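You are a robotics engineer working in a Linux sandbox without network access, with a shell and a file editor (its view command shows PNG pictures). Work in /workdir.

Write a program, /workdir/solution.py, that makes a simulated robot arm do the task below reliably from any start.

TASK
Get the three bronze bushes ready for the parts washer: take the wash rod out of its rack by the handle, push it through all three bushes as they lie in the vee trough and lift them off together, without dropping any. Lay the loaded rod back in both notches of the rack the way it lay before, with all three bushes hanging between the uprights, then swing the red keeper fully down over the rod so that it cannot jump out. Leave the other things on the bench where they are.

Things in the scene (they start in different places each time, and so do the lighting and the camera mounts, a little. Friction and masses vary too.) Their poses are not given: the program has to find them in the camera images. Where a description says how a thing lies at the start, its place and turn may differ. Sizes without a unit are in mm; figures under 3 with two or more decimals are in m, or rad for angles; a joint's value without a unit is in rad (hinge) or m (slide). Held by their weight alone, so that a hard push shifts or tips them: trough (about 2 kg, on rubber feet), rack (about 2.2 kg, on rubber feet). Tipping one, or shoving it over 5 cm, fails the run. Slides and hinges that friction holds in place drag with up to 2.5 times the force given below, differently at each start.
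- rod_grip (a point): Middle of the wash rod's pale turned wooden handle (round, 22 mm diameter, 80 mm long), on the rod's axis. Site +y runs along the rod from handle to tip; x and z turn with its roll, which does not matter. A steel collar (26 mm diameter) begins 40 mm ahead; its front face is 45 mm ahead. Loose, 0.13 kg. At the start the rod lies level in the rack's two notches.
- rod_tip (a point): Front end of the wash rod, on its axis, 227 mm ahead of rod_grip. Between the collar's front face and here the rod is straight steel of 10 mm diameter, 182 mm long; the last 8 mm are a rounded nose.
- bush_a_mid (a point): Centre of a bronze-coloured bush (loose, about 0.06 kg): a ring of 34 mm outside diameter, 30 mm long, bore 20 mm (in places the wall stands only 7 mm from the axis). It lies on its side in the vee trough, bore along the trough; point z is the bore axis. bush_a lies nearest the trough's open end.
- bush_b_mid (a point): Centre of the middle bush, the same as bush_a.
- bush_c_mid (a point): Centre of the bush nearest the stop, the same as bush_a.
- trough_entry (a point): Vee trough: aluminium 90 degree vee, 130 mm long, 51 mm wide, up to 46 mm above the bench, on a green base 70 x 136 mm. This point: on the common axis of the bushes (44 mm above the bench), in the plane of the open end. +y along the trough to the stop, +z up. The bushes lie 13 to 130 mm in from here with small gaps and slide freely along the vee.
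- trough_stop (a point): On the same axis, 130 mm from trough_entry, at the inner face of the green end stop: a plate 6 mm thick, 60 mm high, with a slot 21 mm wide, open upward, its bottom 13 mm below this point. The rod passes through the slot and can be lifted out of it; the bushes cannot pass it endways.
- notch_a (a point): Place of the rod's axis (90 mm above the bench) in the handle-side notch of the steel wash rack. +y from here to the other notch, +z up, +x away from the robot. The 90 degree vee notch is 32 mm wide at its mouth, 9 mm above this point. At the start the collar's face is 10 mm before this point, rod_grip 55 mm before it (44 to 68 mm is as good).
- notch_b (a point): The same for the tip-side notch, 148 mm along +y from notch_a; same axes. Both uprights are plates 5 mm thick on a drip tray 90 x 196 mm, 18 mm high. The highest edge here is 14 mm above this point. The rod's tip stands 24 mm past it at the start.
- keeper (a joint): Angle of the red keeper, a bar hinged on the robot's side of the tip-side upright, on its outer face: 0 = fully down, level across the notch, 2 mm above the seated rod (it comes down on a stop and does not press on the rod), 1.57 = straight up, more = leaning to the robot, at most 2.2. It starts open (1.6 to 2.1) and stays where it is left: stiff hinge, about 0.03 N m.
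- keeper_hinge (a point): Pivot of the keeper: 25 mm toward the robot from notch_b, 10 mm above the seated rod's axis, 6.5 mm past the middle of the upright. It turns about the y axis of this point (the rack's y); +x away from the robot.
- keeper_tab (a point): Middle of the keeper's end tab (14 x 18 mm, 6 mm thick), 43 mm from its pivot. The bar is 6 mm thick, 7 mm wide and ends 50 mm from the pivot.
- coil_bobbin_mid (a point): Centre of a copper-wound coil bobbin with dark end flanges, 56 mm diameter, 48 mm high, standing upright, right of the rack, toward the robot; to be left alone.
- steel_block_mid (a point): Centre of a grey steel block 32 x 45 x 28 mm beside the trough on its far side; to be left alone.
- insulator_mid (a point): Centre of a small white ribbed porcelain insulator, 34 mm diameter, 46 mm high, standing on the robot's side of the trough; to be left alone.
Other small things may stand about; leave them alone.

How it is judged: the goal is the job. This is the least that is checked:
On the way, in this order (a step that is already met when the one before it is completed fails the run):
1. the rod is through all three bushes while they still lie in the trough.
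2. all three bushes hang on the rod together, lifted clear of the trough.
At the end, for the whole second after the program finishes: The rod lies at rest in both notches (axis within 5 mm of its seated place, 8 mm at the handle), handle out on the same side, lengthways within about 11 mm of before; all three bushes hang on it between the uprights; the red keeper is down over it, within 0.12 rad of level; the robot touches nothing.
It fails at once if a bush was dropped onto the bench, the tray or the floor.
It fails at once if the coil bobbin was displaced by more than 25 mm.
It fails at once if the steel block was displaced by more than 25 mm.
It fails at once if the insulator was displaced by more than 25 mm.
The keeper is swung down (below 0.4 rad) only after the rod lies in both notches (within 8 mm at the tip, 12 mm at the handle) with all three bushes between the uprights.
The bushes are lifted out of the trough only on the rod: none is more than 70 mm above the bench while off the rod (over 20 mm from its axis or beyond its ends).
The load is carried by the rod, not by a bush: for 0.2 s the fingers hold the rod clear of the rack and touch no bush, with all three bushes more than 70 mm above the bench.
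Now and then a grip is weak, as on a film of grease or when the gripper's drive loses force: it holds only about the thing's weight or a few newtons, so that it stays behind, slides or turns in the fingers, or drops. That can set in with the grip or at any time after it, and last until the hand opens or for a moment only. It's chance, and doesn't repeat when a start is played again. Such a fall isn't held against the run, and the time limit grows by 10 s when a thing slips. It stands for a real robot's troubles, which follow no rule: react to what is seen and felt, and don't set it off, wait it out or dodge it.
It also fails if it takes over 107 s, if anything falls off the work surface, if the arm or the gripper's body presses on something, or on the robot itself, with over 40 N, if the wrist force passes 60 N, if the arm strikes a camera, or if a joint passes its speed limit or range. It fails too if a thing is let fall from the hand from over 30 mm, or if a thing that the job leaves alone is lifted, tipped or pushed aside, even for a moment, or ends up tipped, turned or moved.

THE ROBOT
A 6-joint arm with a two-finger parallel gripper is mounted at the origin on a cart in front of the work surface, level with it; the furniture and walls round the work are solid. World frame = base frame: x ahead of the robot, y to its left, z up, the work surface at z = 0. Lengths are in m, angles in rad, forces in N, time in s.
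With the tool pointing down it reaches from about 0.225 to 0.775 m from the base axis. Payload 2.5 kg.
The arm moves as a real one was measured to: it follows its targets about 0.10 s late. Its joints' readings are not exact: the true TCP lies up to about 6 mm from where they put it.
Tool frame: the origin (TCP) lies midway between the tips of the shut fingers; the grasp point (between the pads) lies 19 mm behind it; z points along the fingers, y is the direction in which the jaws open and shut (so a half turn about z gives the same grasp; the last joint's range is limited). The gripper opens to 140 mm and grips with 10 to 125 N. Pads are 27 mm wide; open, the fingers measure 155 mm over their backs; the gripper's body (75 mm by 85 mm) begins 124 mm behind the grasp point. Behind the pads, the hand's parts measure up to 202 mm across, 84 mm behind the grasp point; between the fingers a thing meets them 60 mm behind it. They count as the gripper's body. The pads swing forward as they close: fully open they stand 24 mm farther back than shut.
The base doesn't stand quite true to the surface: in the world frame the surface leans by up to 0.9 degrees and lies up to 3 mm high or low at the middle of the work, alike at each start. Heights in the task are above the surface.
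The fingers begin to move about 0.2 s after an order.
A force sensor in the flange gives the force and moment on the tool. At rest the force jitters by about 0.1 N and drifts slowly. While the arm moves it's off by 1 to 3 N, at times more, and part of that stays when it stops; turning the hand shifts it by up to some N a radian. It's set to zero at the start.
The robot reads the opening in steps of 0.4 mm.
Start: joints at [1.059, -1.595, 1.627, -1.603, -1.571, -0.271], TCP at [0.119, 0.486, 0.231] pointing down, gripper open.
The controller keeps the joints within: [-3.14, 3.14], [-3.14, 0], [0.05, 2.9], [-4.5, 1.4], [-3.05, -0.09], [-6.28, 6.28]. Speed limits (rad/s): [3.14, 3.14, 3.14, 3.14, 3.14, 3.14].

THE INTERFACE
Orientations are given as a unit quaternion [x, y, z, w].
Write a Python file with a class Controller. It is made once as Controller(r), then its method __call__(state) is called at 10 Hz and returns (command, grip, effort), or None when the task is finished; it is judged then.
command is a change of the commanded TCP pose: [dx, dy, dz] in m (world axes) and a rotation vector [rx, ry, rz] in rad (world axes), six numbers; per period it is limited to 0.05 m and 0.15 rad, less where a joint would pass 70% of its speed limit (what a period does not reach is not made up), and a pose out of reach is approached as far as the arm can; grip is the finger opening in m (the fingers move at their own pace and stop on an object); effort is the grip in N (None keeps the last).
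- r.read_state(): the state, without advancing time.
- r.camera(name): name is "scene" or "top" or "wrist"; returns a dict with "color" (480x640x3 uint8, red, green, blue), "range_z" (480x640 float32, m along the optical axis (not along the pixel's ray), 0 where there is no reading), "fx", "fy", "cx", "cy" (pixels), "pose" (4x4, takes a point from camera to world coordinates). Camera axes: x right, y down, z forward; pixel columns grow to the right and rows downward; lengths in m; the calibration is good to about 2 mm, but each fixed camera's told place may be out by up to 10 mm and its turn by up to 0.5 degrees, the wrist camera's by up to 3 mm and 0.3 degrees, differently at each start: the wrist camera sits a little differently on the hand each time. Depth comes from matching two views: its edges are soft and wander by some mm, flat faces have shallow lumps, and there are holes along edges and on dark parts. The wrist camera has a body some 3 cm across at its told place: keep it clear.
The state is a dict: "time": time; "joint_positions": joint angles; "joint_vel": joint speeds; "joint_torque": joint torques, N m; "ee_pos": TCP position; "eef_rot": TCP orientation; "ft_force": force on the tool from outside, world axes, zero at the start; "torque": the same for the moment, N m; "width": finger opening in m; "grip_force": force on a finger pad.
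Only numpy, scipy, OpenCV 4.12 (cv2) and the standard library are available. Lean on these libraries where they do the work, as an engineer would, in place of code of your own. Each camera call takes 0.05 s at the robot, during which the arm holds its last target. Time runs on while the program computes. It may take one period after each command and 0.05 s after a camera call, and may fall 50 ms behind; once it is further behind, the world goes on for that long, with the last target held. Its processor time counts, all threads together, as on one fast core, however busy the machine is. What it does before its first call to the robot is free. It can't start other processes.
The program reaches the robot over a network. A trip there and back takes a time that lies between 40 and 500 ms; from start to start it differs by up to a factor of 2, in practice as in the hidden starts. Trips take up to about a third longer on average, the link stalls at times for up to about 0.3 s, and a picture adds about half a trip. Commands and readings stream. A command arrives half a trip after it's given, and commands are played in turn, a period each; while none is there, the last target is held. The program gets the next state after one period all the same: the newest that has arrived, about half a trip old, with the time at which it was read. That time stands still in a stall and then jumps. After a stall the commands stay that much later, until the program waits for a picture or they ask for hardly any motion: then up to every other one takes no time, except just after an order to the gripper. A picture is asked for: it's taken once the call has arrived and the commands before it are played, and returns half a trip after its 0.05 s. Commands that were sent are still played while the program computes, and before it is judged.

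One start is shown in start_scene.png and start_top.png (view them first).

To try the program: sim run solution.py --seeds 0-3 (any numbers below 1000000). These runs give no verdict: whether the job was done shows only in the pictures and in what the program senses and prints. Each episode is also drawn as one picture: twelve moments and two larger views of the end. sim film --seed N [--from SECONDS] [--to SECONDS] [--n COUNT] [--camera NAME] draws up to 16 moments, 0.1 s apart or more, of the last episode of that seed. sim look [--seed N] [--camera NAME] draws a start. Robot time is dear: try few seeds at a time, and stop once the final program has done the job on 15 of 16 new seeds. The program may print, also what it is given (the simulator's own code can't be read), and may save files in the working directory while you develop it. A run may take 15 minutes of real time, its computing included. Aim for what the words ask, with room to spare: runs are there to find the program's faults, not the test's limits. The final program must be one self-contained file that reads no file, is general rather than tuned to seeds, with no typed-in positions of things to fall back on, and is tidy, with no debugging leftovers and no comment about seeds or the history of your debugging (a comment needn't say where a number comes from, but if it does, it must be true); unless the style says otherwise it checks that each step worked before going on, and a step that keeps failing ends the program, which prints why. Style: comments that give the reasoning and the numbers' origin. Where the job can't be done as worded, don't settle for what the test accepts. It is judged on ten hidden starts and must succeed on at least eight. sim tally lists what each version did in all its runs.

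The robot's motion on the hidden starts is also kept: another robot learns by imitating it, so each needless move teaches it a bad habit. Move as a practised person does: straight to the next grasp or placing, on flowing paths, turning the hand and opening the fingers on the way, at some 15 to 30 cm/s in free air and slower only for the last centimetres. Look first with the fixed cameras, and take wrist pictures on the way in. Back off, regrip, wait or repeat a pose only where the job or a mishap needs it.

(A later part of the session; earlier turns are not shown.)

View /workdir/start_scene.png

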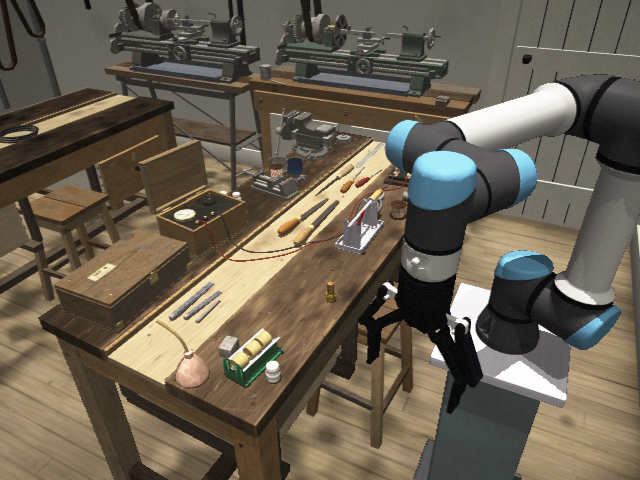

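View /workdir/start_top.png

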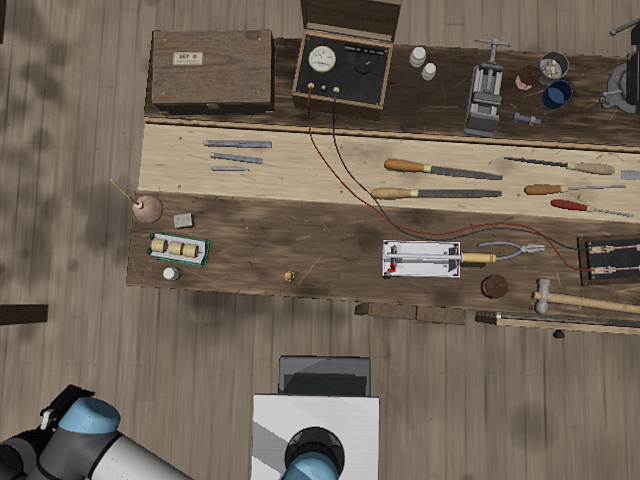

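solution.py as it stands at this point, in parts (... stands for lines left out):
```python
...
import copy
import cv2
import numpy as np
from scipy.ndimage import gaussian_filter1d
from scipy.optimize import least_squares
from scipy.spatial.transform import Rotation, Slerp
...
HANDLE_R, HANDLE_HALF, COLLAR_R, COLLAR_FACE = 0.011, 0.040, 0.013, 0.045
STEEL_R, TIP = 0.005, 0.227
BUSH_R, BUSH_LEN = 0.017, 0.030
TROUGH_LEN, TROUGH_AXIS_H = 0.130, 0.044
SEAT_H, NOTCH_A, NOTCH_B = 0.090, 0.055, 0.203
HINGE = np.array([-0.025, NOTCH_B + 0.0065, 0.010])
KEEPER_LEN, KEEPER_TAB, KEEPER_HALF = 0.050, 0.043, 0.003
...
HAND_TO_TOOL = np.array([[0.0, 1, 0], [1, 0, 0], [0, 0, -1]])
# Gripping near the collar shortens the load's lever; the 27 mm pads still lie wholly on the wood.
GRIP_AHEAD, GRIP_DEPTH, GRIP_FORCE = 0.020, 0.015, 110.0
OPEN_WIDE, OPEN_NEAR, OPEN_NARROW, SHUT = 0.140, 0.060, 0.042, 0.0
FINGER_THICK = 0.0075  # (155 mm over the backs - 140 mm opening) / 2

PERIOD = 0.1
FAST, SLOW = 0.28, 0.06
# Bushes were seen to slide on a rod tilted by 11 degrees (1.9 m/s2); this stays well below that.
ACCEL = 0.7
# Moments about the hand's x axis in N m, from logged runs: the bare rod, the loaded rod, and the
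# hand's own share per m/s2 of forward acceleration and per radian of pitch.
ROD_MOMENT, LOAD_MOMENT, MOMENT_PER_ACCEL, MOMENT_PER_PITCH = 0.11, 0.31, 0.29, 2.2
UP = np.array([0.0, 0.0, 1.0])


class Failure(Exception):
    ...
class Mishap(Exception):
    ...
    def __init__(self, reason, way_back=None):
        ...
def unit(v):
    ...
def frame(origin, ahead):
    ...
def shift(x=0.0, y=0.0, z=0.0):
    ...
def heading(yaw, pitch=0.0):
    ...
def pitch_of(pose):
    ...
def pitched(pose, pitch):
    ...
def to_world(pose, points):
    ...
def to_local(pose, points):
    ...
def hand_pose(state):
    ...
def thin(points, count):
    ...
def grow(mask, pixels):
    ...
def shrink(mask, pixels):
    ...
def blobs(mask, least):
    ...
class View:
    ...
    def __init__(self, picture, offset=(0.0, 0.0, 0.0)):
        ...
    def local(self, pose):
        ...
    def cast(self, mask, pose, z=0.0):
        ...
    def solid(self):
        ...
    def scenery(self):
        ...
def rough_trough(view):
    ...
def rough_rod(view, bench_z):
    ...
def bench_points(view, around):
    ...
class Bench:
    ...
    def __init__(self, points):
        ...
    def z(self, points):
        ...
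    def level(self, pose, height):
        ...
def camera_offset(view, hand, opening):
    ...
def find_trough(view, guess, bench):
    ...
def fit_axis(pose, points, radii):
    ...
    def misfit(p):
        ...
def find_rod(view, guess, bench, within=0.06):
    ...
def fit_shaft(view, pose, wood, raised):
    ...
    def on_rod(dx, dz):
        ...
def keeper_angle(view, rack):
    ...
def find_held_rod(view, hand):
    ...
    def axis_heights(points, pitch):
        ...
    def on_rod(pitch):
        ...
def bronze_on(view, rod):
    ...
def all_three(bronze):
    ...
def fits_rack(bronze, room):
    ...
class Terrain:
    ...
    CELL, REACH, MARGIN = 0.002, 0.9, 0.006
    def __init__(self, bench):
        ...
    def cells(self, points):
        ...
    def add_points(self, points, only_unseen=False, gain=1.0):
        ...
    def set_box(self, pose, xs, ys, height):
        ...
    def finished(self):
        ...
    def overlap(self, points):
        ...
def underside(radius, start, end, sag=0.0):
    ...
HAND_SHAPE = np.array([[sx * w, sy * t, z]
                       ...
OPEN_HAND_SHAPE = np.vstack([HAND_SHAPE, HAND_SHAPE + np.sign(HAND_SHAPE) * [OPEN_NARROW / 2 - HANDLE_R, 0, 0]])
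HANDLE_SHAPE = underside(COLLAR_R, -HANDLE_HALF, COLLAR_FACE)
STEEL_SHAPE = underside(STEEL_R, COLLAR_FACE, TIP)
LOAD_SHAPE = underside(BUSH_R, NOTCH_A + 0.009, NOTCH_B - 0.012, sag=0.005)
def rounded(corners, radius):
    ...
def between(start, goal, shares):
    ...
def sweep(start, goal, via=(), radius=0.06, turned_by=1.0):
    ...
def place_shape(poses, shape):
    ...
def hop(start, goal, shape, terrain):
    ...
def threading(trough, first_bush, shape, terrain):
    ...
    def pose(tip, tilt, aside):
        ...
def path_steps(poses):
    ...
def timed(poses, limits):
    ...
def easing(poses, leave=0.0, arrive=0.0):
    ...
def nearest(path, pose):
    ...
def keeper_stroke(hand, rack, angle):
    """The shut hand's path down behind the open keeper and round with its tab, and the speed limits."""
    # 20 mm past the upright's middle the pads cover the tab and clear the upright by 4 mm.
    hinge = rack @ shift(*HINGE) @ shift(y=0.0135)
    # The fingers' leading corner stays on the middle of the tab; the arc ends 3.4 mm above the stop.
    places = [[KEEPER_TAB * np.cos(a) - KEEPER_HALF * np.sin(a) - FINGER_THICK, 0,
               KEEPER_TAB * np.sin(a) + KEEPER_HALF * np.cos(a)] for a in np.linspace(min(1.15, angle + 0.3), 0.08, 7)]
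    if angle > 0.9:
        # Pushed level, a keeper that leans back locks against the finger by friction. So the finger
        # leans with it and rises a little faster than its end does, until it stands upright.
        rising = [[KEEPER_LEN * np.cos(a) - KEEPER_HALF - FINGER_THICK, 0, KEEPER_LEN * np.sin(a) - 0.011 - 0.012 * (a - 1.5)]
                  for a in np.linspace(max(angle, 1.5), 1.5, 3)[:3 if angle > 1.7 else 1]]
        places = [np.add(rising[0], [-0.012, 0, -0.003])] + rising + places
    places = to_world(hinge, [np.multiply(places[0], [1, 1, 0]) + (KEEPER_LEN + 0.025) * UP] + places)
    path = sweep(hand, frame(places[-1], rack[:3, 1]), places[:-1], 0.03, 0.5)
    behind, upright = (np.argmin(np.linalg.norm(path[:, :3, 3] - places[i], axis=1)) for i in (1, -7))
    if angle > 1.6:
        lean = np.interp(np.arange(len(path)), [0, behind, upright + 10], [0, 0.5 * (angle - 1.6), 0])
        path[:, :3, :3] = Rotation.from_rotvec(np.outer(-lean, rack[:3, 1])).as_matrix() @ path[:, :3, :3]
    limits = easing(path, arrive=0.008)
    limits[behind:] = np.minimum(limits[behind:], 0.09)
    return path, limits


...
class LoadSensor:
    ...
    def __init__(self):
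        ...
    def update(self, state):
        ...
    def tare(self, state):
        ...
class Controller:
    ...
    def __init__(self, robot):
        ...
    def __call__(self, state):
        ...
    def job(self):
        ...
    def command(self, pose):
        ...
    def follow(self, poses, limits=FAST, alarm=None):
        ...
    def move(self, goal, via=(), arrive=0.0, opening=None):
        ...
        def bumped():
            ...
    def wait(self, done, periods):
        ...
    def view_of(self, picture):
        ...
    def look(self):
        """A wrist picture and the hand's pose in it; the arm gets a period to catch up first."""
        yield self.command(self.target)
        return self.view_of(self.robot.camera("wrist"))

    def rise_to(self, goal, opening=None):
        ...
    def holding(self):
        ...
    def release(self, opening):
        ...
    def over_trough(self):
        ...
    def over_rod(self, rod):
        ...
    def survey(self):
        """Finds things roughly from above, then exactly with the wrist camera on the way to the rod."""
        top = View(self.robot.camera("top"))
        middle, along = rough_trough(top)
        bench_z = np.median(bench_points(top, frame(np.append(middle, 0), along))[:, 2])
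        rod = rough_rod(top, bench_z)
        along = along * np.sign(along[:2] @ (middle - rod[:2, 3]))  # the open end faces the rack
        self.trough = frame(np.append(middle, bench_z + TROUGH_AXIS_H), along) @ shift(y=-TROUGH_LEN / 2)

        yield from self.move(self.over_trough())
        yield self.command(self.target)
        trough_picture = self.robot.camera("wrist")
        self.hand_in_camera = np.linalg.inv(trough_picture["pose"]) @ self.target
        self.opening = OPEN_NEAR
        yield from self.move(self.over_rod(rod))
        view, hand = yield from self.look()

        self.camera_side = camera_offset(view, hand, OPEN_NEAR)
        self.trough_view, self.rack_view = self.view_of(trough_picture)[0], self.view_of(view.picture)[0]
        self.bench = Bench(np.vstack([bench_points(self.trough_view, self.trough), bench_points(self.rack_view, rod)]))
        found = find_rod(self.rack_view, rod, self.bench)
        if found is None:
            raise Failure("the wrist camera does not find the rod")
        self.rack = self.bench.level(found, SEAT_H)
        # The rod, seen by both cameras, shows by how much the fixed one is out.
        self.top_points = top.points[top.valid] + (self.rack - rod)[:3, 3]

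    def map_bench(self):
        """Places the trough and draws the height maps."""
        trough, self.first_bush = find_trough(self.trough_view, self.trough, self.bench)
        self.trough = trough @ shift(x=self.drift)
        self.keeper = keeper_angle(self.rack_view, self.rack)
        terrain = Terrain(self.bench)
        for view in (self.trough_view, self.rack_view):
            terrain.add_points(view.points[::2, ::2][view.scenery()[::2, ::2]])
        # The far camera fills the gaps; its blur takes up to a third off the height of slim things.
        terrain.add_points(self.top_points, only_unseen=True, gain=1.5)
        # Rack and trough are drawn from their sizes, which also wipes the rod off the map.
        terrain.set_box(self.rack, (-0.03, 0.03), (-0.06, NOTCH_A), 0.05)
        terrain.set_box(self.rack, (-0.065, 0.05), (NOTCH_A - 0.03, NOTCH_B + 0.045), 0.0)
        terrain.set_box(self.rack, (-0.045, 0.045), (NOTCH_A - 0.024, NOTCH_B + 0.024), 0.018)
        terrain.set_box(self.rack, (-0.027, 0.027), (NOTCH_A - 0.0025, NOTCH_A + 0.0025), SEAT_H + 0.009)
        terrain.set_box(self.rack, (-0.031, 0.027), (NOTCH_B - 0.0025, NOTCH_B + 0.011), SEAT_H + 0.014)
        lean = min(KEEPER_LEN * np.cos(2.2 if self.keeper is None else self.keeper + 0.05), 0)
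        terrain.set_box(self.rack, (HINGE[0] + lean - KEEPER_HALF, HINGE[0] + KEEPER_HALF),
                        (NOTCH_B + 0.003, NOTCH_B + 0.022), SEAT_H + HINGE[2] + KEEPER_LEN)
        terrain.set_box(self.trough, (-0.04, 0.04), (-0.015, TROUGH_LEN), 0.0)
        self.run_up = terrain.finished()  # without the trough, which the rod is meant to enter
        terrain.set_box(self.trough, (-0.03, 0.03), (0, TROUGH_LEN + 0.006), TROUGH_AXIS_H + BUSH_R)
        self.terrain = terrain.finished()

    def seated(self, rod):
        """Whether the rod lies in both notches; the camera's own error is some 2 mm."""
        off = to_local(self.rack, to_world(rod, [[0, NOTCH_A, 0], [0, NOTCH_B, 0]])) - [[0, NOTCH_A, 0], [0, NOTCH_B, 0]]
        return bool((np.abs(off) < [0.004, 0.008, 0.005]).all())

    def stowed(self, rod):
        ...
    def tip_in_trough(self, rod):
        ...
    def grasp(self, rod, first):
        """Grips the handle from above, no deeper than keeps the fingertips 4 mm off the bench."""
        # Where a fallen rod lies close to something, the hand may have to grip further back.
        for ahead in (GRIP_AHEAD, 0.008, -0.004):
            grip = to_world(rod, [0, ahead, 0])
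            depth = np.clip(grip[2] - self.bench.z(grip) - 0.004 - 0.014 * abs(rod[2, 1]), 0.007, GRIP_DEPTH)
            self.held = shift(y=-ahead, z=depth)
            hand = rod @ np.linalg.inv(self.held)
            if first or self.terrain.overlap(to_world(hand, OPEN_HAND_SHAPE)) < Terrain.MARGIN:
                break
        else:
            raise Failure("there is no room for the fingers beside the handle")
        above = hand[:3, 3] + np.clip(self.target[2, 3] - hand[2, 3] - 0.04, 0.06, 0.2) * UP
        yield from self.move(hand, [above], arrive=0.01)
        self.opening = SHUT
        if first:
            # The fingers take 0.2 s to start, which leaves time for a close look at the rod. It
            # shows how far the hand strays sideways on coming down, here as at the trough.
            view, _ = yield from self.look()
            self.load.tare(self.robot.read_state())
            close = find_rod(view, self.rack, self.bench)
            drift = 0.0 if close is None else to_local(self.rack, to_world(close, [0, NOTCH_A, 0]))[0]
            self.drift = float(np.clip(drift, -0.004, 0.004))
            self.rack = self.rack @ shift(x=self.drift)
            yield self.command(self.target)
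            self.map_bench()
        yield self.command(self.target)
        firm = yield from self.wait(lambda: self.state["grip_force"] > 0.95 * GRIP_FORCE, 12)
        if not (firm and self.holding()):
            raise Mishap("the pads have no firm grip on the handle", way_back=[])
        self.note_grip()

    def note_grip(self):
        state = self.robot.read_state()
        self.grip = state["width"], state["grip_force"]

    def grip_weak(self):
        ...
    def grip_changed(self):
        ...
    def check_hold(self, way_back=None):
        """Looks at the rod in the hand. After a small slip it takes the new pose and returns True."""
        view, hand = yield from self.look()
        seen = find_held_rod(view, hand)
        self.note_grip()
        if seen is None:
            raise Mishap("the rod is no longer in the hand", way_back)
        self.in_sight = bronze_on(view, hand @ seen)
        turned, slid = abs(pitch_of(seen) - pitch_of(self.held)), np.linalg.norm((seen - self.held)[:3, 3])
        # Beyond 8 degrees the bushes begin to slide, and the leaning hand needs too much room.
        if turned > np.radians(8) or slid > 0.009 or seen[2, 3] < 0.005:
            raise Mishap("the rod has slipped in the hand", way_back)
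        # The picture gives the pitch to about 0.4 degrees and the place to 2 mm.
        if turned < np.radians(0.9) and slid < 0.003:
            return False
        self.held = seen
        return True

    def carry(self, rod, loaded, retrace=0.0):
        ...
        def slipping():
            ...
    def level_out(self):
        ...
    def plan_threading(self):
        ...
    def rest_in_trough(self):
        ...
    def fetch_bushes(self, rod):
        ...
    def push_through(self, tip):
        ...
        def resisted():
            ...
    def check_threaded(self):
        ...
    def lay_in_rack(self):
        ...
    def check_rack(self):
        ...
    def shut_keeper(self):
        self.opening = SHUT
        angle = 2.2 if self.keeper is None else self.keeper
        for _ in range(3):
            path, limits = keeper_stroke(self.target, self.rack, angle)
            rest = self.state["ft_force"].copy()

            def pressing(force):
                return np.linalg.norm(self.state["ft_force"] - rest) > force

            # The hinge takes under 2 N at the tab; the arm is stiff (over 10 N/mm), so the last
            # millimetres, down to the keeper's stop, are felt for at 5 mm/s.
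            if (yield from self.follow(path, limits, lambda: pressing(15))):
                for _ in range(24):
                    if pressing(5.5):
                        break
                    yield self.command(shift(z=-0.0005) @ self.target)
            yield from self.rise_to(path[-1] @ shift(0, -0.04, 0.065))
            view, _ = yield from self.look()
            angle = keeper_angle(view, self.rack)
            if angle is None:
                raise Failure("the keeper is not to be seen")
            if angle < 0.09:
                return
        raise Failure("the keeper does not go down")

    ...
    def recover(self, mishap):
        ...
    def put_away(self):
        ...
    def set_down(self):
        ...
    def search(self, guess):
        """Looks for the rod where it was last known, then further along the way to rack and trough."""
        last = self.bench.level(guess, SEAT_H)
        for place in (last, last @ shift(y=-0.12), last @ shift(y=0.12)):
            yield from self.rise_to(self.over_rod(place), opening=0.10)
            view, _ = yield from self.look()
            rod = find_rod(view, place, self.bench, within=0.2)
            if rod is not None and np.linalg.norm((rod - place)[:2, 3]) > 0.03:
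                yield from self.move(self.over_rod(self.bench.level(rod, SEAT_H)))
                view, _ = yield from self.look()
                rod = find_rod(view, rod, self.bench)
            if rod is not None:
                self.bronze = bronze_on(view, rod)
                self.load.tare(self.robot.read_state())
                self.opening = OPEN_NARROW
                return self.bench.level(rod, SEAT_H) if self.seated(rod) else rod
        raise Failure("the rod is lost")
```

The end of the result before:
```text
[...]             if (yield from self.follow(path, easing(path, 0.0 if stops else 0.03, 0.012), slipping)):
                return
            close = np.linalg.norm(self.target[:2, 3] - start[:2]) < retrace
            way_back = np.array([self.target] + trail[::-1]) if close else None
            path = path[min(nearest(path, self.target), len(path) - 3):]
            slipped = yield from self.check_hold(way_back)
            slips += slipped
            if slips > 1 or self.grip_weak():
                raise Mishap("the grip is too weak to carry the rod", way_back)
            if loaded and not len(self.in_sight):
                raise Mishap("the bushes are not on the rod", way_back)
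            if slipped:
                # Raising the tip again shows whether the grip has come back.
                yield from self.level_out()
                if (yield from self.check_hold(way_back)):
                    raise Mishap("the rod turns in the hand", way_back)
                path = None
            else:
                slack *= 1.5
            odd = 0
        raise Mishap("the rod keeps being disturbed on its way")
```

```bash
cd /workdir; python3 - <<'E'
s=open('solution.py').read()
def rep(a,b,n=1):
    global s
    assert s.count(a)==n,(a,s.count(a))
    s=s.replace(a,b)
rep("# Bushes were seen to slide on a rod tilted by 11 degrees (1.9 m/s2); this stays well below that.","# The bushes slide on a rod tilted by 11 degrees, that is at 1.9 m/s2; this stays well below that.")
rep("in N m, from logged runs: the bare rod","in N m, measured at the wrist: the bare rod")
rep("""        rising = [[KEEPER_LEN * np.cos(a) - KEEPER_HALF - FINGER_THICK, 0, KEEPER_LEN * np.sin(a) - 0.011 - 0.012 * (a - 1.5)]
                  for a in np.linspace(max(angle, 1.5), 1.5, 3)[:3 if angle > 1.7 else 1]]
""","""        angles = np.linspace(angle, 1.5, 3) if angle > 1.7 else [max(angle, 1.5)]
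        rising = [[KEEPER_LEN * np.cos(a) - KEEPER_HALF - FINGER_THICK, 0,
                   KEEPER_LEN * np.sin(a) - 0.011 - 0.012 * (a - 1.5)] for a in angles]
""")
rep("""        off = to_local(self.rack, to_world(rod, [[0, NOTCH_A, 0], [0, NOTCH_B, 0]])) - [[0, NOTCH_A, 0], [0, NOTCH_B, 0]]
""","""        notches = [[0, NOTCH_A, 0], [0, NOTCH_B, 0]]
        off = to_local(self.rack, to_world(rod, notches)) - notches
""")
rep("""        return self.view_of(self.robot.camera("wrist"))
""","""        picture = self.robot.camera("wrist")
        self.state = self.robot.read_state()
        return self.view_of(picture)
""")
rep("self.load.tare(self.robot.read_state())","self.load.tare(self.state)",2)
rep("""        state = self.robot.read_state()
        self.grip = state["width"], state["grip_force"]
""","""        self.grip = self.state["width"], self.state["grip_force"]
""")
rep("0.95 * GRIP_FORCE, 12)","0.95 * GRIP_FORCE, 20)")
rep("""            def pressing(force):
                return np.linalg.norm(self.state["ft_force"] - rest) > force
""","""            def jammed():
                return np.linalg.norm(self.state["ft_force"] - rest) > 15
""")
rep("lambda: pressing(15))","jammed)")
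rep("if pressing(5.5):","if (self.state[\"ft_force\"] - rest)[2] > 5:")
rep("            if angle < 0.09:\n","            if angle < 0.07:  # on its stop it reads within 0.04 of level\n")
rep("""        # Beyond 8 degrees the bushes begin to slide, and the leaning hand needs too much room.
""","""        # Much beyond 8 degrees the bushes slide, and a hand leaning to make up for it needs too much room.
""")
rep("""        self.bench = Bench(np.vstack([bench_points(self.trough_view, self.trough), bench_points(self.rack_view, rod)]))
""","""        self.bench = Bench(np.vstack([bench_points(self.trough_view, self.trough),
                                      bench_points(self.rack_view, rod)]))
""")
rep("""        # Rack and trough are drawn from their sizes, which also wipes the rod off the map.
""","""        # Rack and trough are drawn from their sizes, which also wipes the rod off the map. The bobbin
        # (48 mm) may stand hidden under the handle; the uprights' widths are taken from wrist pictures.
""")
open('solution.py','w').write(s)
E
awk 'length>120{print FNR": "$0}' solution.py; sed -n '1012,1200p' solution.py
```

```text
1116:             yield from self.follow(sweep(self.target, shift(*(first - further) * self.trough[:3, 1]) @ self.target), SLOW)
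                slack *= 1.5
            odd = 0
        raise Mishap("the rod keeps being disturbed on its way")

    def level_out(self):
        """Turns the rod about the grip to a little above level, so that no bush slides off it."""
        rod = self.target @ self.held
        level = pitched(rod @ shift(y=GRIP_AHEAD), np.radians(3)) @ shift(y=-GRIP_AHEAD)
        level[2, 3] += 0.005 + max((rod[2, 1] - level[2, 1]) * TIP, 0)  # the tip must not sink
        yield from self.follow(sweep(self.target, level @ np.linalg.inv(self.held)), 0.5 * FAST)

    def plan_threading(self):
        shape = np.vstack([to_local(self.held, HAND_SHAPE), HANDLE_SHAPE])
        return threading(self.trough, self.first_bush, shape, self.run_up)

    def rest_in_trough(self):
        """Lowers the rod with its bushes, wherever they have slid to, back into the vee."""
        # The last bush comes to lie 10 mm short of the stop, unless the collar then enters the vee.
        tip = min(TROUGH_LEN - 0.010 + TIP - self.bronze[-1], TIP - COLLAR_FACE + 0.003)
        self.first_bush = max(tip - TIP + self.bronze[0], 0.002)
        rods, tips = self.plan_threading()
        rod = rods[np.argmin(np.abs(tips - tip))] @ shift(y=max(tip - tips[-1], 0))
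        yield from self.carry(rod, loaded=True)
        return tip

    def fetch_bushes(self, rod):
        """From wherever the rod was picked up, gets all three bushes to their place on it."""
        tip = self.tip_in_trough(rod)
        if tip is not None:
            if len(self.bronze):
                self.first_bush = max(tip - TIP + self.bronze[0], 0.002)
        elif len(self.bronze):
            if not all_three(self.bronze):
                raise Failure("a bush has come off the rod")
            yield from self.level_out()
            if fits_rack(self.bronze, 0.006):
                return
            tip = yield from self.rest_in_trough()
        else:
            rods, tips = self.plan_threading()
            yield from self.carry(rods[0], loaded=False, retrace=0.14 * self.seated(rod))
            tip = tips[0]
        yield from self.push_through(tip)

    def push_through(self, tip):
        """Runs the rod from the given depth of its tip to the full depth."""
        forward = self.trough[:3, 1]

        def resisted():
            return (rest - self.state["ft_force"]) @ forward > 6  # sliding all the bushes takes under 1 N

        checked = False
        for _ in range(4):
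            rods, tips = self.plan_threading()
            path = rods @ np.linalg.inv(self.held)
            done = min(np.searchsorted(tips, tip), len(tips) - 1)
            if np.abs(path[done] - self.target).max() > 1e-4:
                yield from self.follow(sweep(self.target, path[done]), SLOW)
            if done == 0 and (yield from self.check_hold()):
                if checked:
                    raise Mishap("the rod turns in the hand")
                checked = True
                continue
            rest = self.state["ft_force"].copy()
            # The tip can butt against a bush until it is in the last one.
            limits = np.where(tips < TROUGH_LEN - BUSH_LEN + 0.008, 0.05, 0.09)
            if done > len(tips) - 3 or (yield from self.follow(
                    path[done:], limits[done:], lambda: resisted() or self.grip_changed())):
                break
            done = max(nearest(path, self.target), 2)
            tip, stuck = tips[done], resisted()
            if not stuck:
                yield from self.check_hold()
                # A tip that has sunk below the bores is pushing the bushes along instead of entering.
                sunk = to_local(self.trough, to_world(self.target @ self.held, [0, TIP, 0]))[2] < -0.007
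                if not sunk or tip > TROUGH_LEN - 2 * BUSH_LEN:
                    continue
            yield from self.follow(path[done::-1], 0.09)
            tip, checked = tips[0], True
            if stuck and not (yield from self.check_hold()):
                self.blocked = True
                raise Mishap("the rod does not go through")
        else:
            raise Mishap("the rod keeps slipping while it is pushed in")
        yield from self.check_threaded()

    def check_threaded(self):
        """Checks that the bushes are on the rod, where they will come to hang between the uprights."""
        for _ in range(3):
            rod = self.target @ self.held
            slipped = yield from self.check_hold(way_back=[])
            if self.grip_weak():
                raise Mishap("the grip has given way in the trough", way_back=[])
            if slipped:
                yield from self.follow(sweep(self.target, rod @ np.linalg.inv(self.held)), SLOW)
            # The camera sees the first 90 mm of the steel: the first bush and part of the second.
            if len(self.in_sight) < 0.7 * BUSH_LEN * 1e3:
                self.blocked = True
                raise Mishap("the rod has missed the bushes")
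            first = self.in_sight[0]
            if NOTCH_A + 0.008 < first < NOTCH_B - 3 * BUSH_LEN - 0.012:
                self.bronze = first + np.arange(0, 3 * BUSH_LEN, 0.001)
                return
            further = np.clip(first, NOTCH_A + 0.014, NOTCH_B - 3 * BUSH_LEN - 0.02)
            yield from self.follow(sweep(self.target, shift(*(first - further) * self.trough[:3, 1]) @ self.target), SLOW)
        raise Mishap("the bushes do not come to their place on the rod", way_back=[])

    def lay_in_rack(self):
        from_trough = self.tip_in_trough(self.target @ self.held) is not None
        if pitch_of(self.target @ self.held) < np.radians(-3):
            yield from self.level_out()
        # Stopping 1 mm high keeps the stiff arm from pressing the rod into the notches.
        yield from self.carry(self.rack @ shift(z=0.001), loaded=True, retrace=0.05 * from_trough)
        yield from self.release(OPEN_NEAR)

    def check_rack(self):
        """On the way to the keeper, checks that rod and bushes lie as they should."""
        yield from self.rise_to(self.rack @ shift(0.008, 0.10, 0.085))
        view, _ = yield from self.look()
        rod = find_rod(view, self.rack, self.bench)
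        self.bronze = [] if rod is None else bronze_on(view, rod)
        self.keeper = keeper_angle(view, self.rack) or self.keeper
        if rod is None or not self.stowed(rod):
            raise Mishap("the loaded rod does not lie properly in the rack")

    def shut_keeper(self):
        self.opening = SHUT
        angle = 2.2 if self.keeper is None else self.keeper
        for _ in range(3):
            path, limits = keeper_stroke(self.target, self.rack, angle)
            rest = self.state["ft_force"].copy()

            def jammed():
                return np.linalg.norm(self.state["ft_force"] - rest) > 15

            # The hinge takes under 2 N at the tab; the arm is stiff (over 10 N/mm), so the last
            # millimetres, down to the keeper's stop, are felt for at 5 mm/s.
            if (yield from self.follow(path, limits, jammed)):
                for _ in range(24):
                    if (self.state["ft_force"] - rest)[2] > 5:
                        break
                    yield self.command(shift(z=-0.0005) @ self.target)
            yield from self.rise_to(path[-1] @ shift(0, -0.04, 0.065))
            view, _ = yield from self.look()
            angle = keeper_angle(view, self.rack)
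            if angle is None:
                raise Failure("the keeper is not to be seen")
            if angle < 0.07:  # on its stop it reads within 0.04 of level
                return
        raise Failure("the keeper does not go down")

    # After a mishap

    def recover(self, mishap):
        """Puts the rod down if it is still in the hand, and finds it again. Returns its pose."""
        rod = self.target @ self.held if self.opening == SHUT else self.rack
        if self.holding():
            if mishap.way_back is None:
                yield from self.put_away()
            elif len(mishap.way_back):
                yield from self.follow(mishap.way_back, easing(mishap.way_back, arrive=0.03))
            rod = self.target @ self.held
        if self.opening == SHUT:
            yield from self.release(OPEN_NARROW)
        rod = yield from self.search(rod)
        if self.blocked and not len(self.bronze):
            yield from self.move(self.over_trough())
            self.trough_view, _ = yield from self.look()
            self.map_bench()
            yield from self.move(self.over_rod(rod))
        self.blocked = False
        return rod

    def put_away(self):
        """Takes a bare rod back to its rack if the grip will still bear it; else sets the rod down."""
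        for trial in range(2):
            view, hand = yield from self.look()
            seen = find_held_rod(view, hand)
            self.note_grip()
            if seen is None:
                break
            stayed = abs(pitch_of(seen) - pitch_of(self.held)) < np.radians(2.5)
            self.held = seen
            # Lifting a drooping tip would spill the bushes; far down, the handle would meet the palm.
            if len(self.bronze) or self.grip_weak() or pitch_of(seen) < np.radians(-20):
                break
            if trial == 0:
                yield from self.level_out()
            elif stayed:
```

```bash
cd /workdir; python3 - <<'E'
s=open('solution.py').read()
a=s.index("            further = np.clip(first");b=s.index('        raise Mishap("the bushes do not come')
s=s[:a]+'''            deeper = first - np.clip(first, NOTCH_A + 0.014, NOTCH_B - 3 * BUSH_LEN - 0.02)
            yield from self.follow(sweep(self.target, shift(*deeper * self.trough[:3, 1]) @ self.target), SLOW)
'''+s[b:]
open('solution.py','w').write(s)
E
python3 -c "import solution"; ls fault.json; md5sum solution.py; sim run solution.py --seeds 100-107
```

```text
8c3b52cfbad45051560e00654ae027f0  solution.py
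seed 100: ran (25.07 s, 0.07 s of it while the program computed)
  peaks (forces smoothed over 0.04 s; joint_speed as a share of its limit): {'wrist_N': 18.52, 'joint_speed': 0.29}
  printed:
    Done at 23.7 s
seed 101: ran (25.35 s, 0.14 s of it while the program computed)
  peaks (forces smoothed over 0.04 s; joint_speed as a share of its limit): {'wrist_N': 15.75, 'joint_speed': 0.25}
  printed:
    Done at 23.9 s
seed 102: ran (25.42 s, 0.15 s of it while the program computed)
  peaks (forces smoothed over 0.04 s; joint_speed as a share of its limit): {'wrist_N': 20.0, 'joint_speed': 0.29}
  printed:
    Done at 24.0 s
seed 103: ran (25.14 s, 0.1 s of it while the program computed)
  peaks (forces smoothed over 0.04 s; joint_speed as a share of its limit): {'wrist_N': 21.76, 'joint_speed': 0.27}
  printed:
    Done at 23.7 s
seed 104: ran (25.36 s, 0.16 s of it while the program computed)
  peaks (forces smoothed over 0.04 s; joint_speed as a share of its limit): {'wrist_N': 19.3, 'joint_speed': 0.2}
  printed:
    Done at 23.9 s
seed 105: ran (24.8 s, 0.13 s of it while the program computed)
  peaks (forces smoothed over 0.04 s; joint_speed as a share of its limit): {'wrist_N': 14.96, 'joint_speed': 0.24}
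  printed:
    Done at 23.4 s
seed 106: ran (24.96 s, 0.1 s of it while the program computed)
  peaks (forces smoothed over 0.04 s; joint_speed as a share of its limit): {'wrist_N': 19.88, 'joint_speed': 0.23}
  printed:
    Done at 23.6 s
seed 107: ran (24.1 s, 0.16 s of it while the program computed)
  peaks (forces smoothed over 0.04 s; joint_speed as a share of its limit): {'wrist_N': 15.71, 'joint_speed': 0.26}
  printed:
    Done at 22.7 s
seed 100 drawn, picture: /workdir/pics/film_56_100.png
seed 101 drawn, picture: /workdir/pics/film_56_101.png
seed 102 drawn, picture: /workdir/pics/film_56_102.png
seed 103 drawn, picture: /workdir/pics/film_56_103.png
seed 104 drawn, picture: /workdir/pics/film_56_104.png
seed 105 drawn, picture: /workdir/pics/film_56_105.png
seed 106 drawn, picture: /workdir/pics/film_56_106.png
seed 107 drawn, picture: /workdir/pics/film_56_107.png
8 run
ls: cannot access 'fault.json': No such file or directory
```

```bash
cd /workdir; sim run solution.py --seeds 108-115 | grep -v drawn; cat > ver.py <<'E'
import cv2,numpy as np,glob,subprocess,sys,os
seeds=range(int(sys.argv[1]),int(sys.argv[2])+1);T=[];W=[]
for s in seeds:
  f=cv2.imread(max(glob.glob(f'pics/film_*_{s}.png'),key=os.path.getmtime))
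  st=cv2.imread(subprocess.run(['sim','look','--seed',str(s),'--camera','top'],capture_output=True,text=True).stdout.split()[-1])
  en=cv2.resize(f[675:1125,600:1200],(640,480),interpolation=cv2.INTER_CUBIC)
  t=np.hstack([st[185:325,110:540],en[185:325,110:540],cv2.absdiff(cv2.GaussianBlur(st,(3,3),0),cv2.GaussianBlur(en,(3,3),0))[185:325,110:540]*2]);T.append(t)
  w=cv2.resize(f[675+130:675+290,190:350],None,fx=2.5,fy=2.5,interpolation=cv2.INTER_CUBIC);cv2.putText(w,str(s),(5,25),0,.8,(255,255,255),2);W.append(w)
cv2.imwrite('a.png',np.vstack(T[:8]));cv2.imwrite('b.png',np.vstack(T[8:]));cv2.imwrite('c.png',np.vstack([np.hstack(W[i:i+4]) for i in range(0,16,4)]))
E
python3 ver.py 100 115
```

View /workdir/a.png

View /workdir/b.png

View /workdir/c.png

```text
seed 108: ran (23.14 s, 0.1 s of it while the program computed)
  peaks (forces smoothed over 0.04 s; joint_speed as a share of its limit): {'wrist_N': 20.04, 'joint_speed': 0.24}
  printed:
    Done at 21.8 s
seed 109: ran (23.85 s, 0.08 s of it while the program computed)
  peaks (forces smoothed over 0.04 s; joint_speed as a share of its limit): {'wrist_N': 11.49, 'joint_speed': 0.23}
  printed:
    Done at 22.5 s
seed 110: ran (24.62 s, 0.1 s of it while the program computed)
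  peaks (forces smoothed over 0.04 s; joint_speed as a share of its limit): {'wrist_N': 21.25, 'joint_speed': 0.24}
  printed:
    Done at 23.2 s
seed 111: ran (23.94 s, 0.15 s of it while the program computed)
  peaks (forces smoothed over 0.04 s; joint_speed as a share of its limit): {'wrist_N': 15.83, 'joint_speed': 0.26}
  printed:
    Done at 22.6 s
seed 112: ran (26.23 s, 0.09 s of it while the program computed)
  peaks (forces smoothed over 0.04 s; joint_speed as a share of its limit): {'wrist_N': 12.53, 'joint_speed': 0.2}
  printed:
    Done at 24.9 s
seed 113: ran (24.25 s, 0.14 s of it while the program computed)
  peaks (forces smoothed over 0.04 s; joint_speed as a share of its limit): {'wrist_N': 13.94, 'joint_speed': 0.25}
  printed:
    Done at 22.9 s
seed 114: ran (24.65 s, 0.08 s of it while the program computed)
  peaks (forces smoothed over 0.04 s; joint_speed as a share of its limit): {'wrist_N': 21.59, 'joint_speed': 0.26}
  printed:
    Done at 23.2 s
seed 115: ran (24.62 s, 0.11 s of it while the program computed)
  peaks (forces smoothed over 0.04 s; joint_speed as a share of its limit): {'wrist_N': 23.58, 'joint_speed': 0.27}
  printed:
    Done at 23.2 s
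8 run
```

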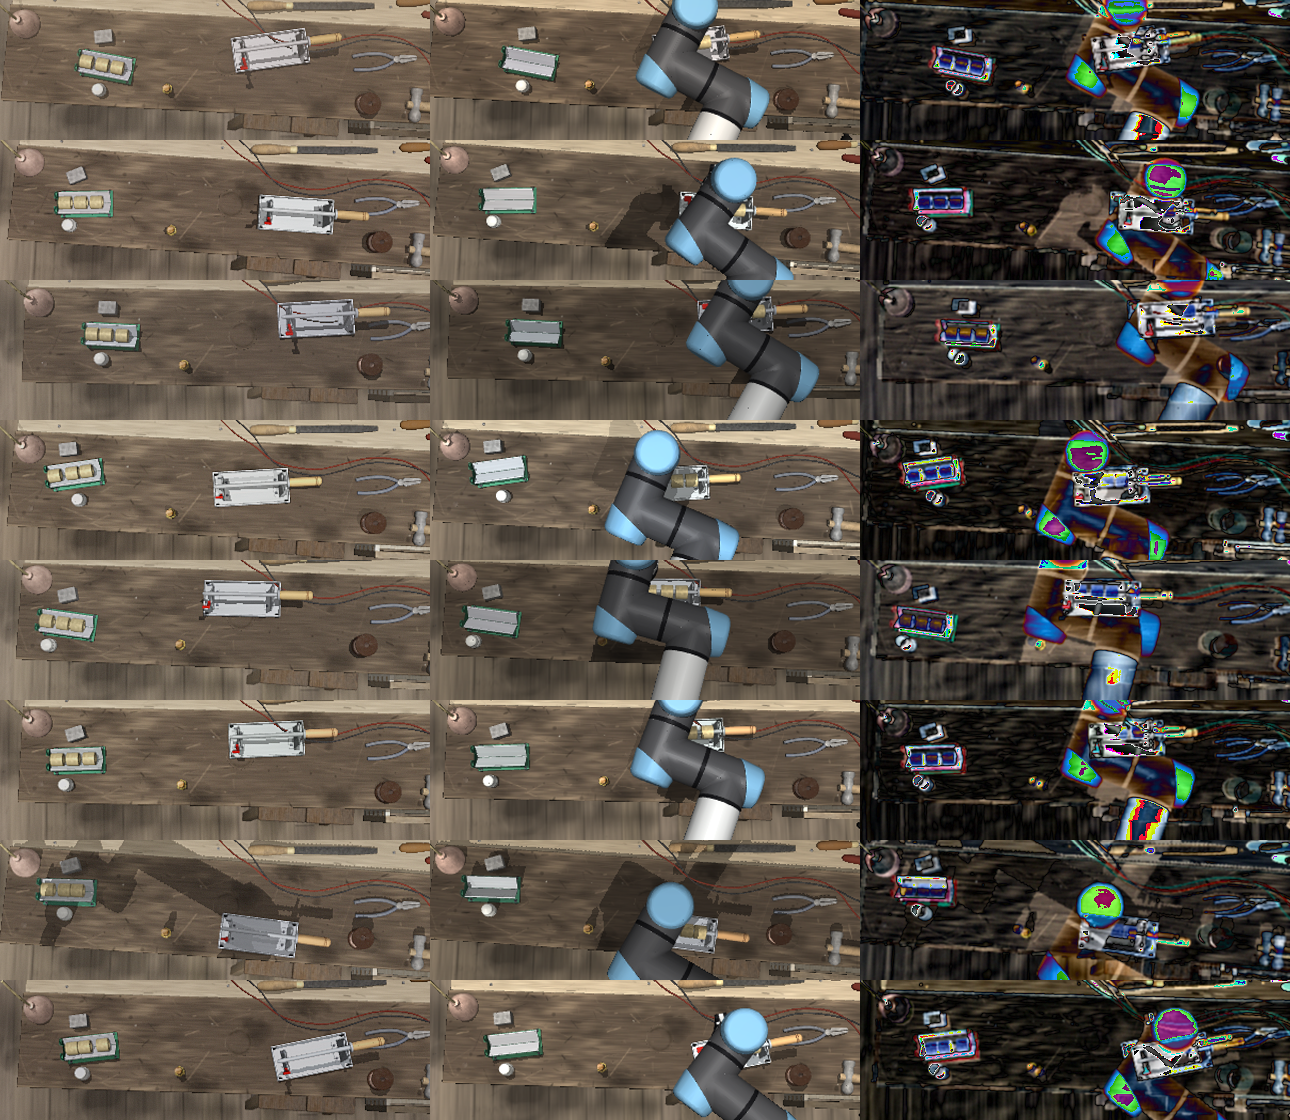

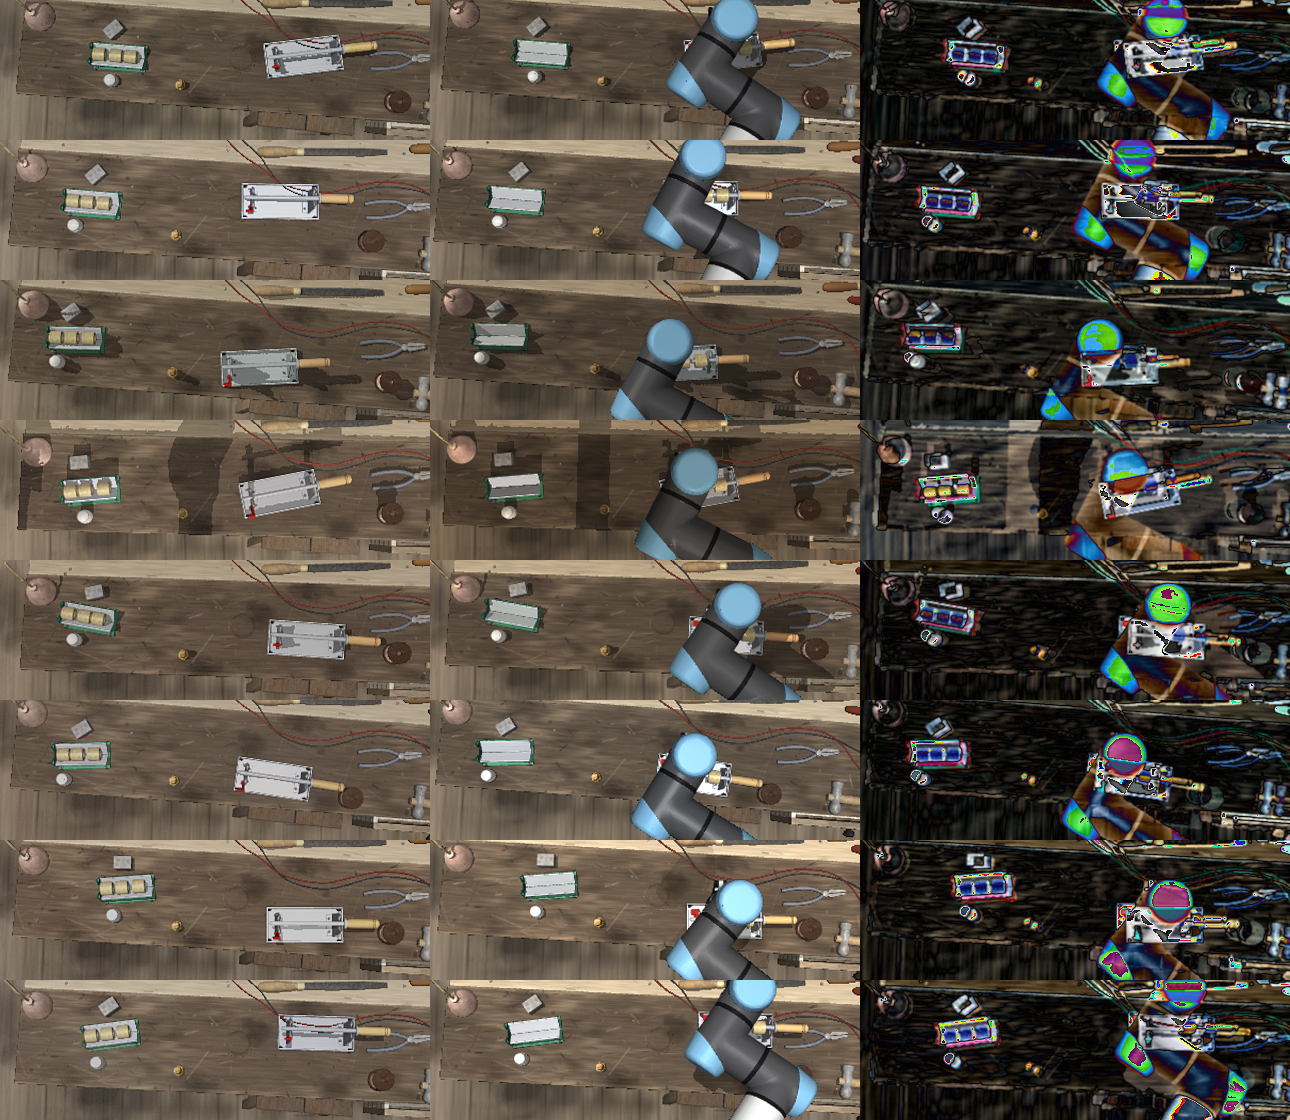

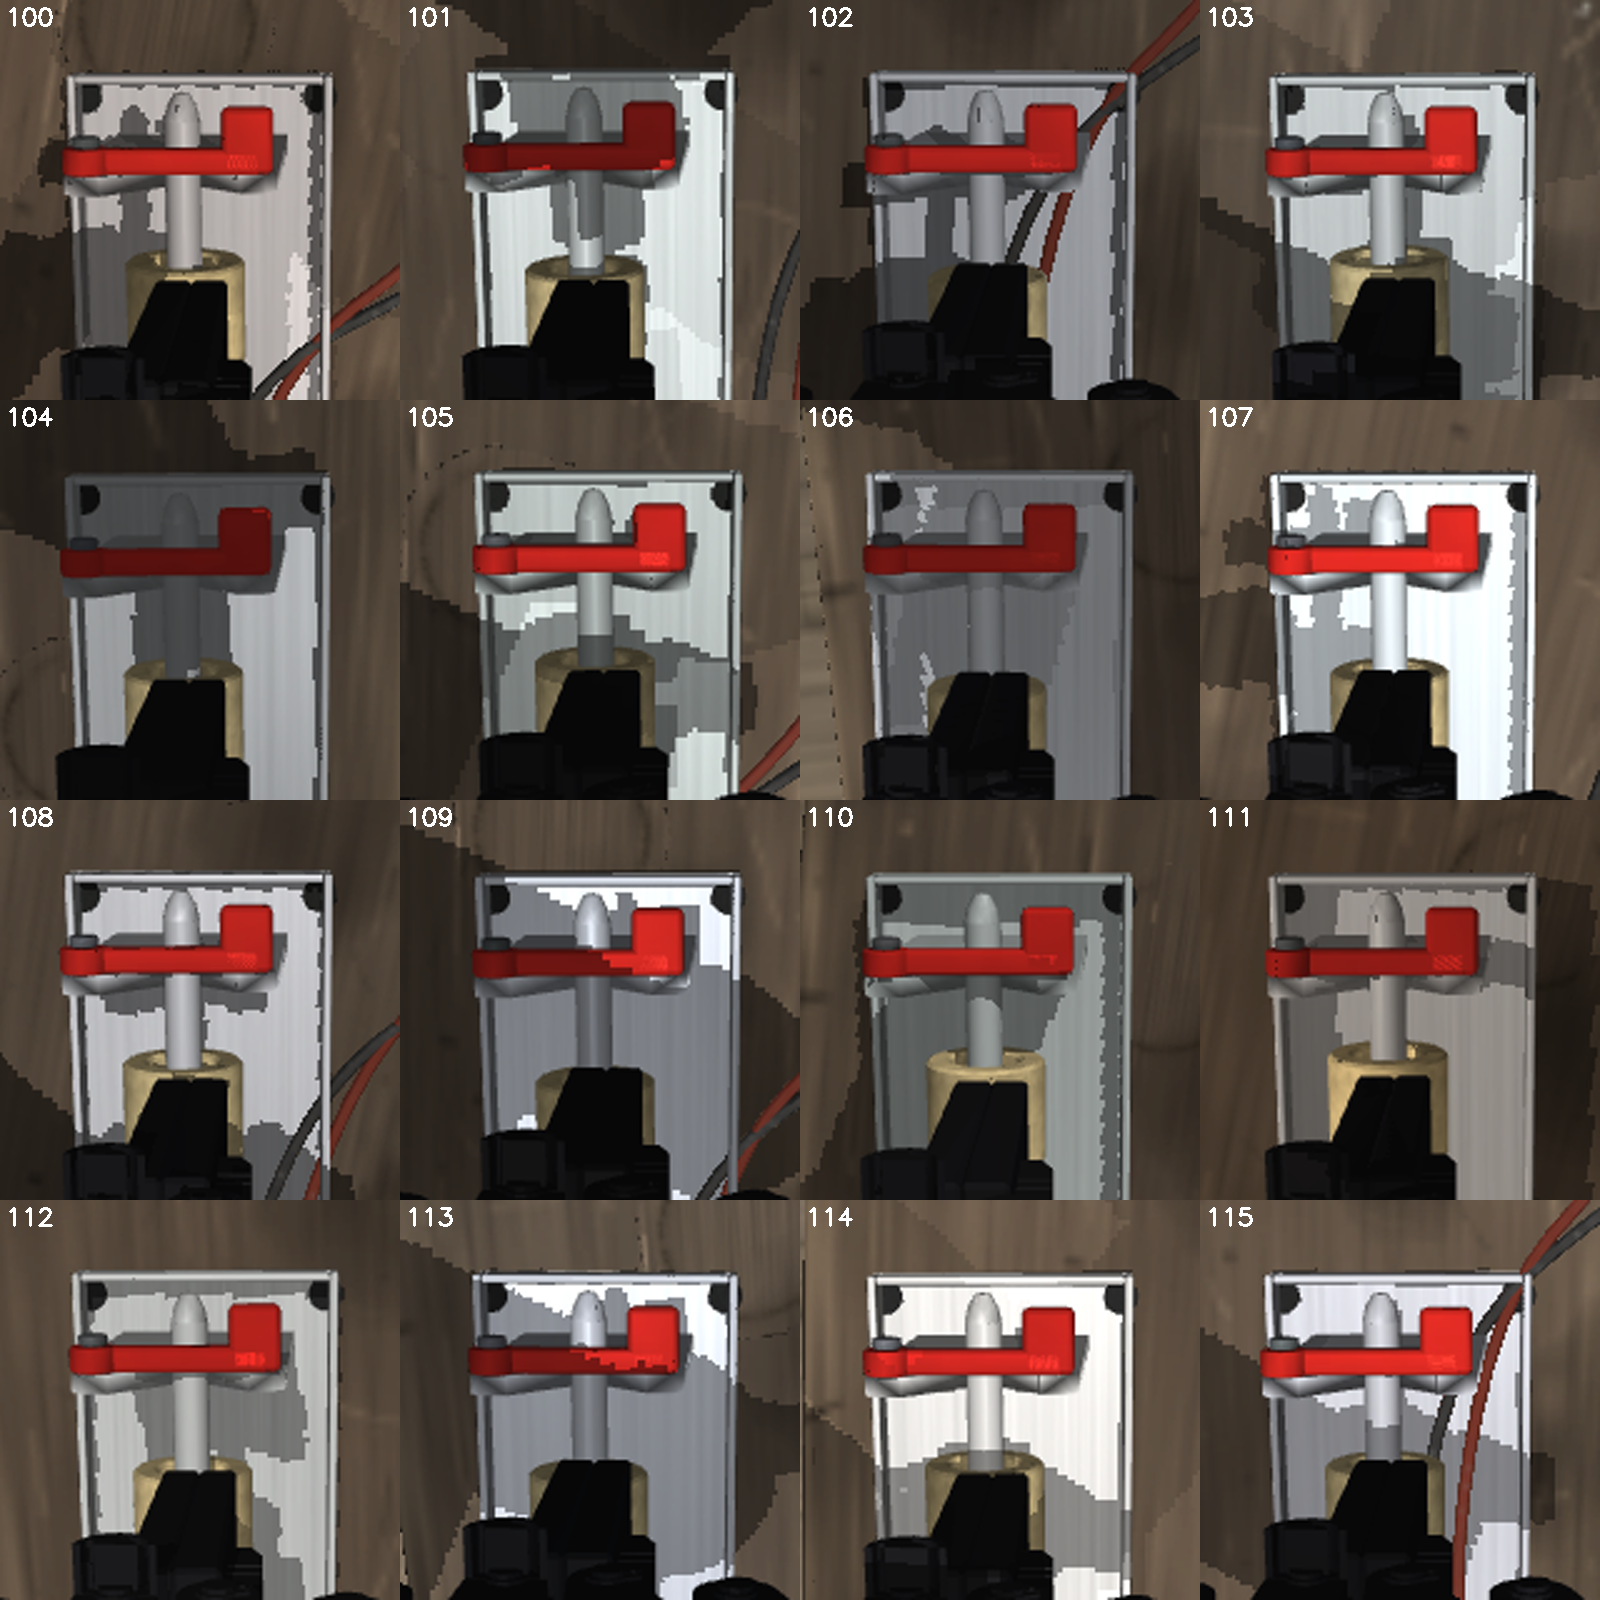

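```bash
cd /workdir; sim tally | tail -30; md5sum solution.py; grep -n -i 'seed\|open(\|pickle\|debug' solution.py; mkdir -p scratch; mv an*.py cap*.py dev.py lg.py reg.py show.py t1.py t2.py v1.py ver.py out ?.png w?.png d scratch/; ls
```

```text
version 1, cap.py: 2 runs, on seeds 0-1; peak wrist force 0 N, highest fall 0 mm, largest shift of a thing to be left alone 0 mm
version 2, cap2.py: 1 runs, on seeds 0; peak wrist force 2 N, highest fall 0 mm, largest shift of a thing to be left alone 0 mm
version 3, dev.py: 7 runs, on seeds 0-1,5-6,21; peak wrist force 22 N, highest fall 747 mm, largest shift of a thing to be left alone 0 mm
version 4, dev.py: 12 runs, on seeds 0,2,5,7,10,15-16,19-21; peak wrist force 63 N, highest fall 2 mm, largest shift of a thing to be left alone 0 mm
version 5, dev.py: 26 runs, on seeds 1-4,6-9,11-14,16,20; peak wrist force 63 N, highest fall 102 mm, largest shift of a thing to be left alone 0 mm
version 6, solution.py as it stands: 16 runs, on seeds 100-115; peak wrist force 24 N, highest fall 3 mm, largest shift of a thing to be left alone 0 mm
8c3b52cfbad45051560e00654ae027f0  solution.py
pics
scratch
solution.py
start_scene.png
start_top.png
```

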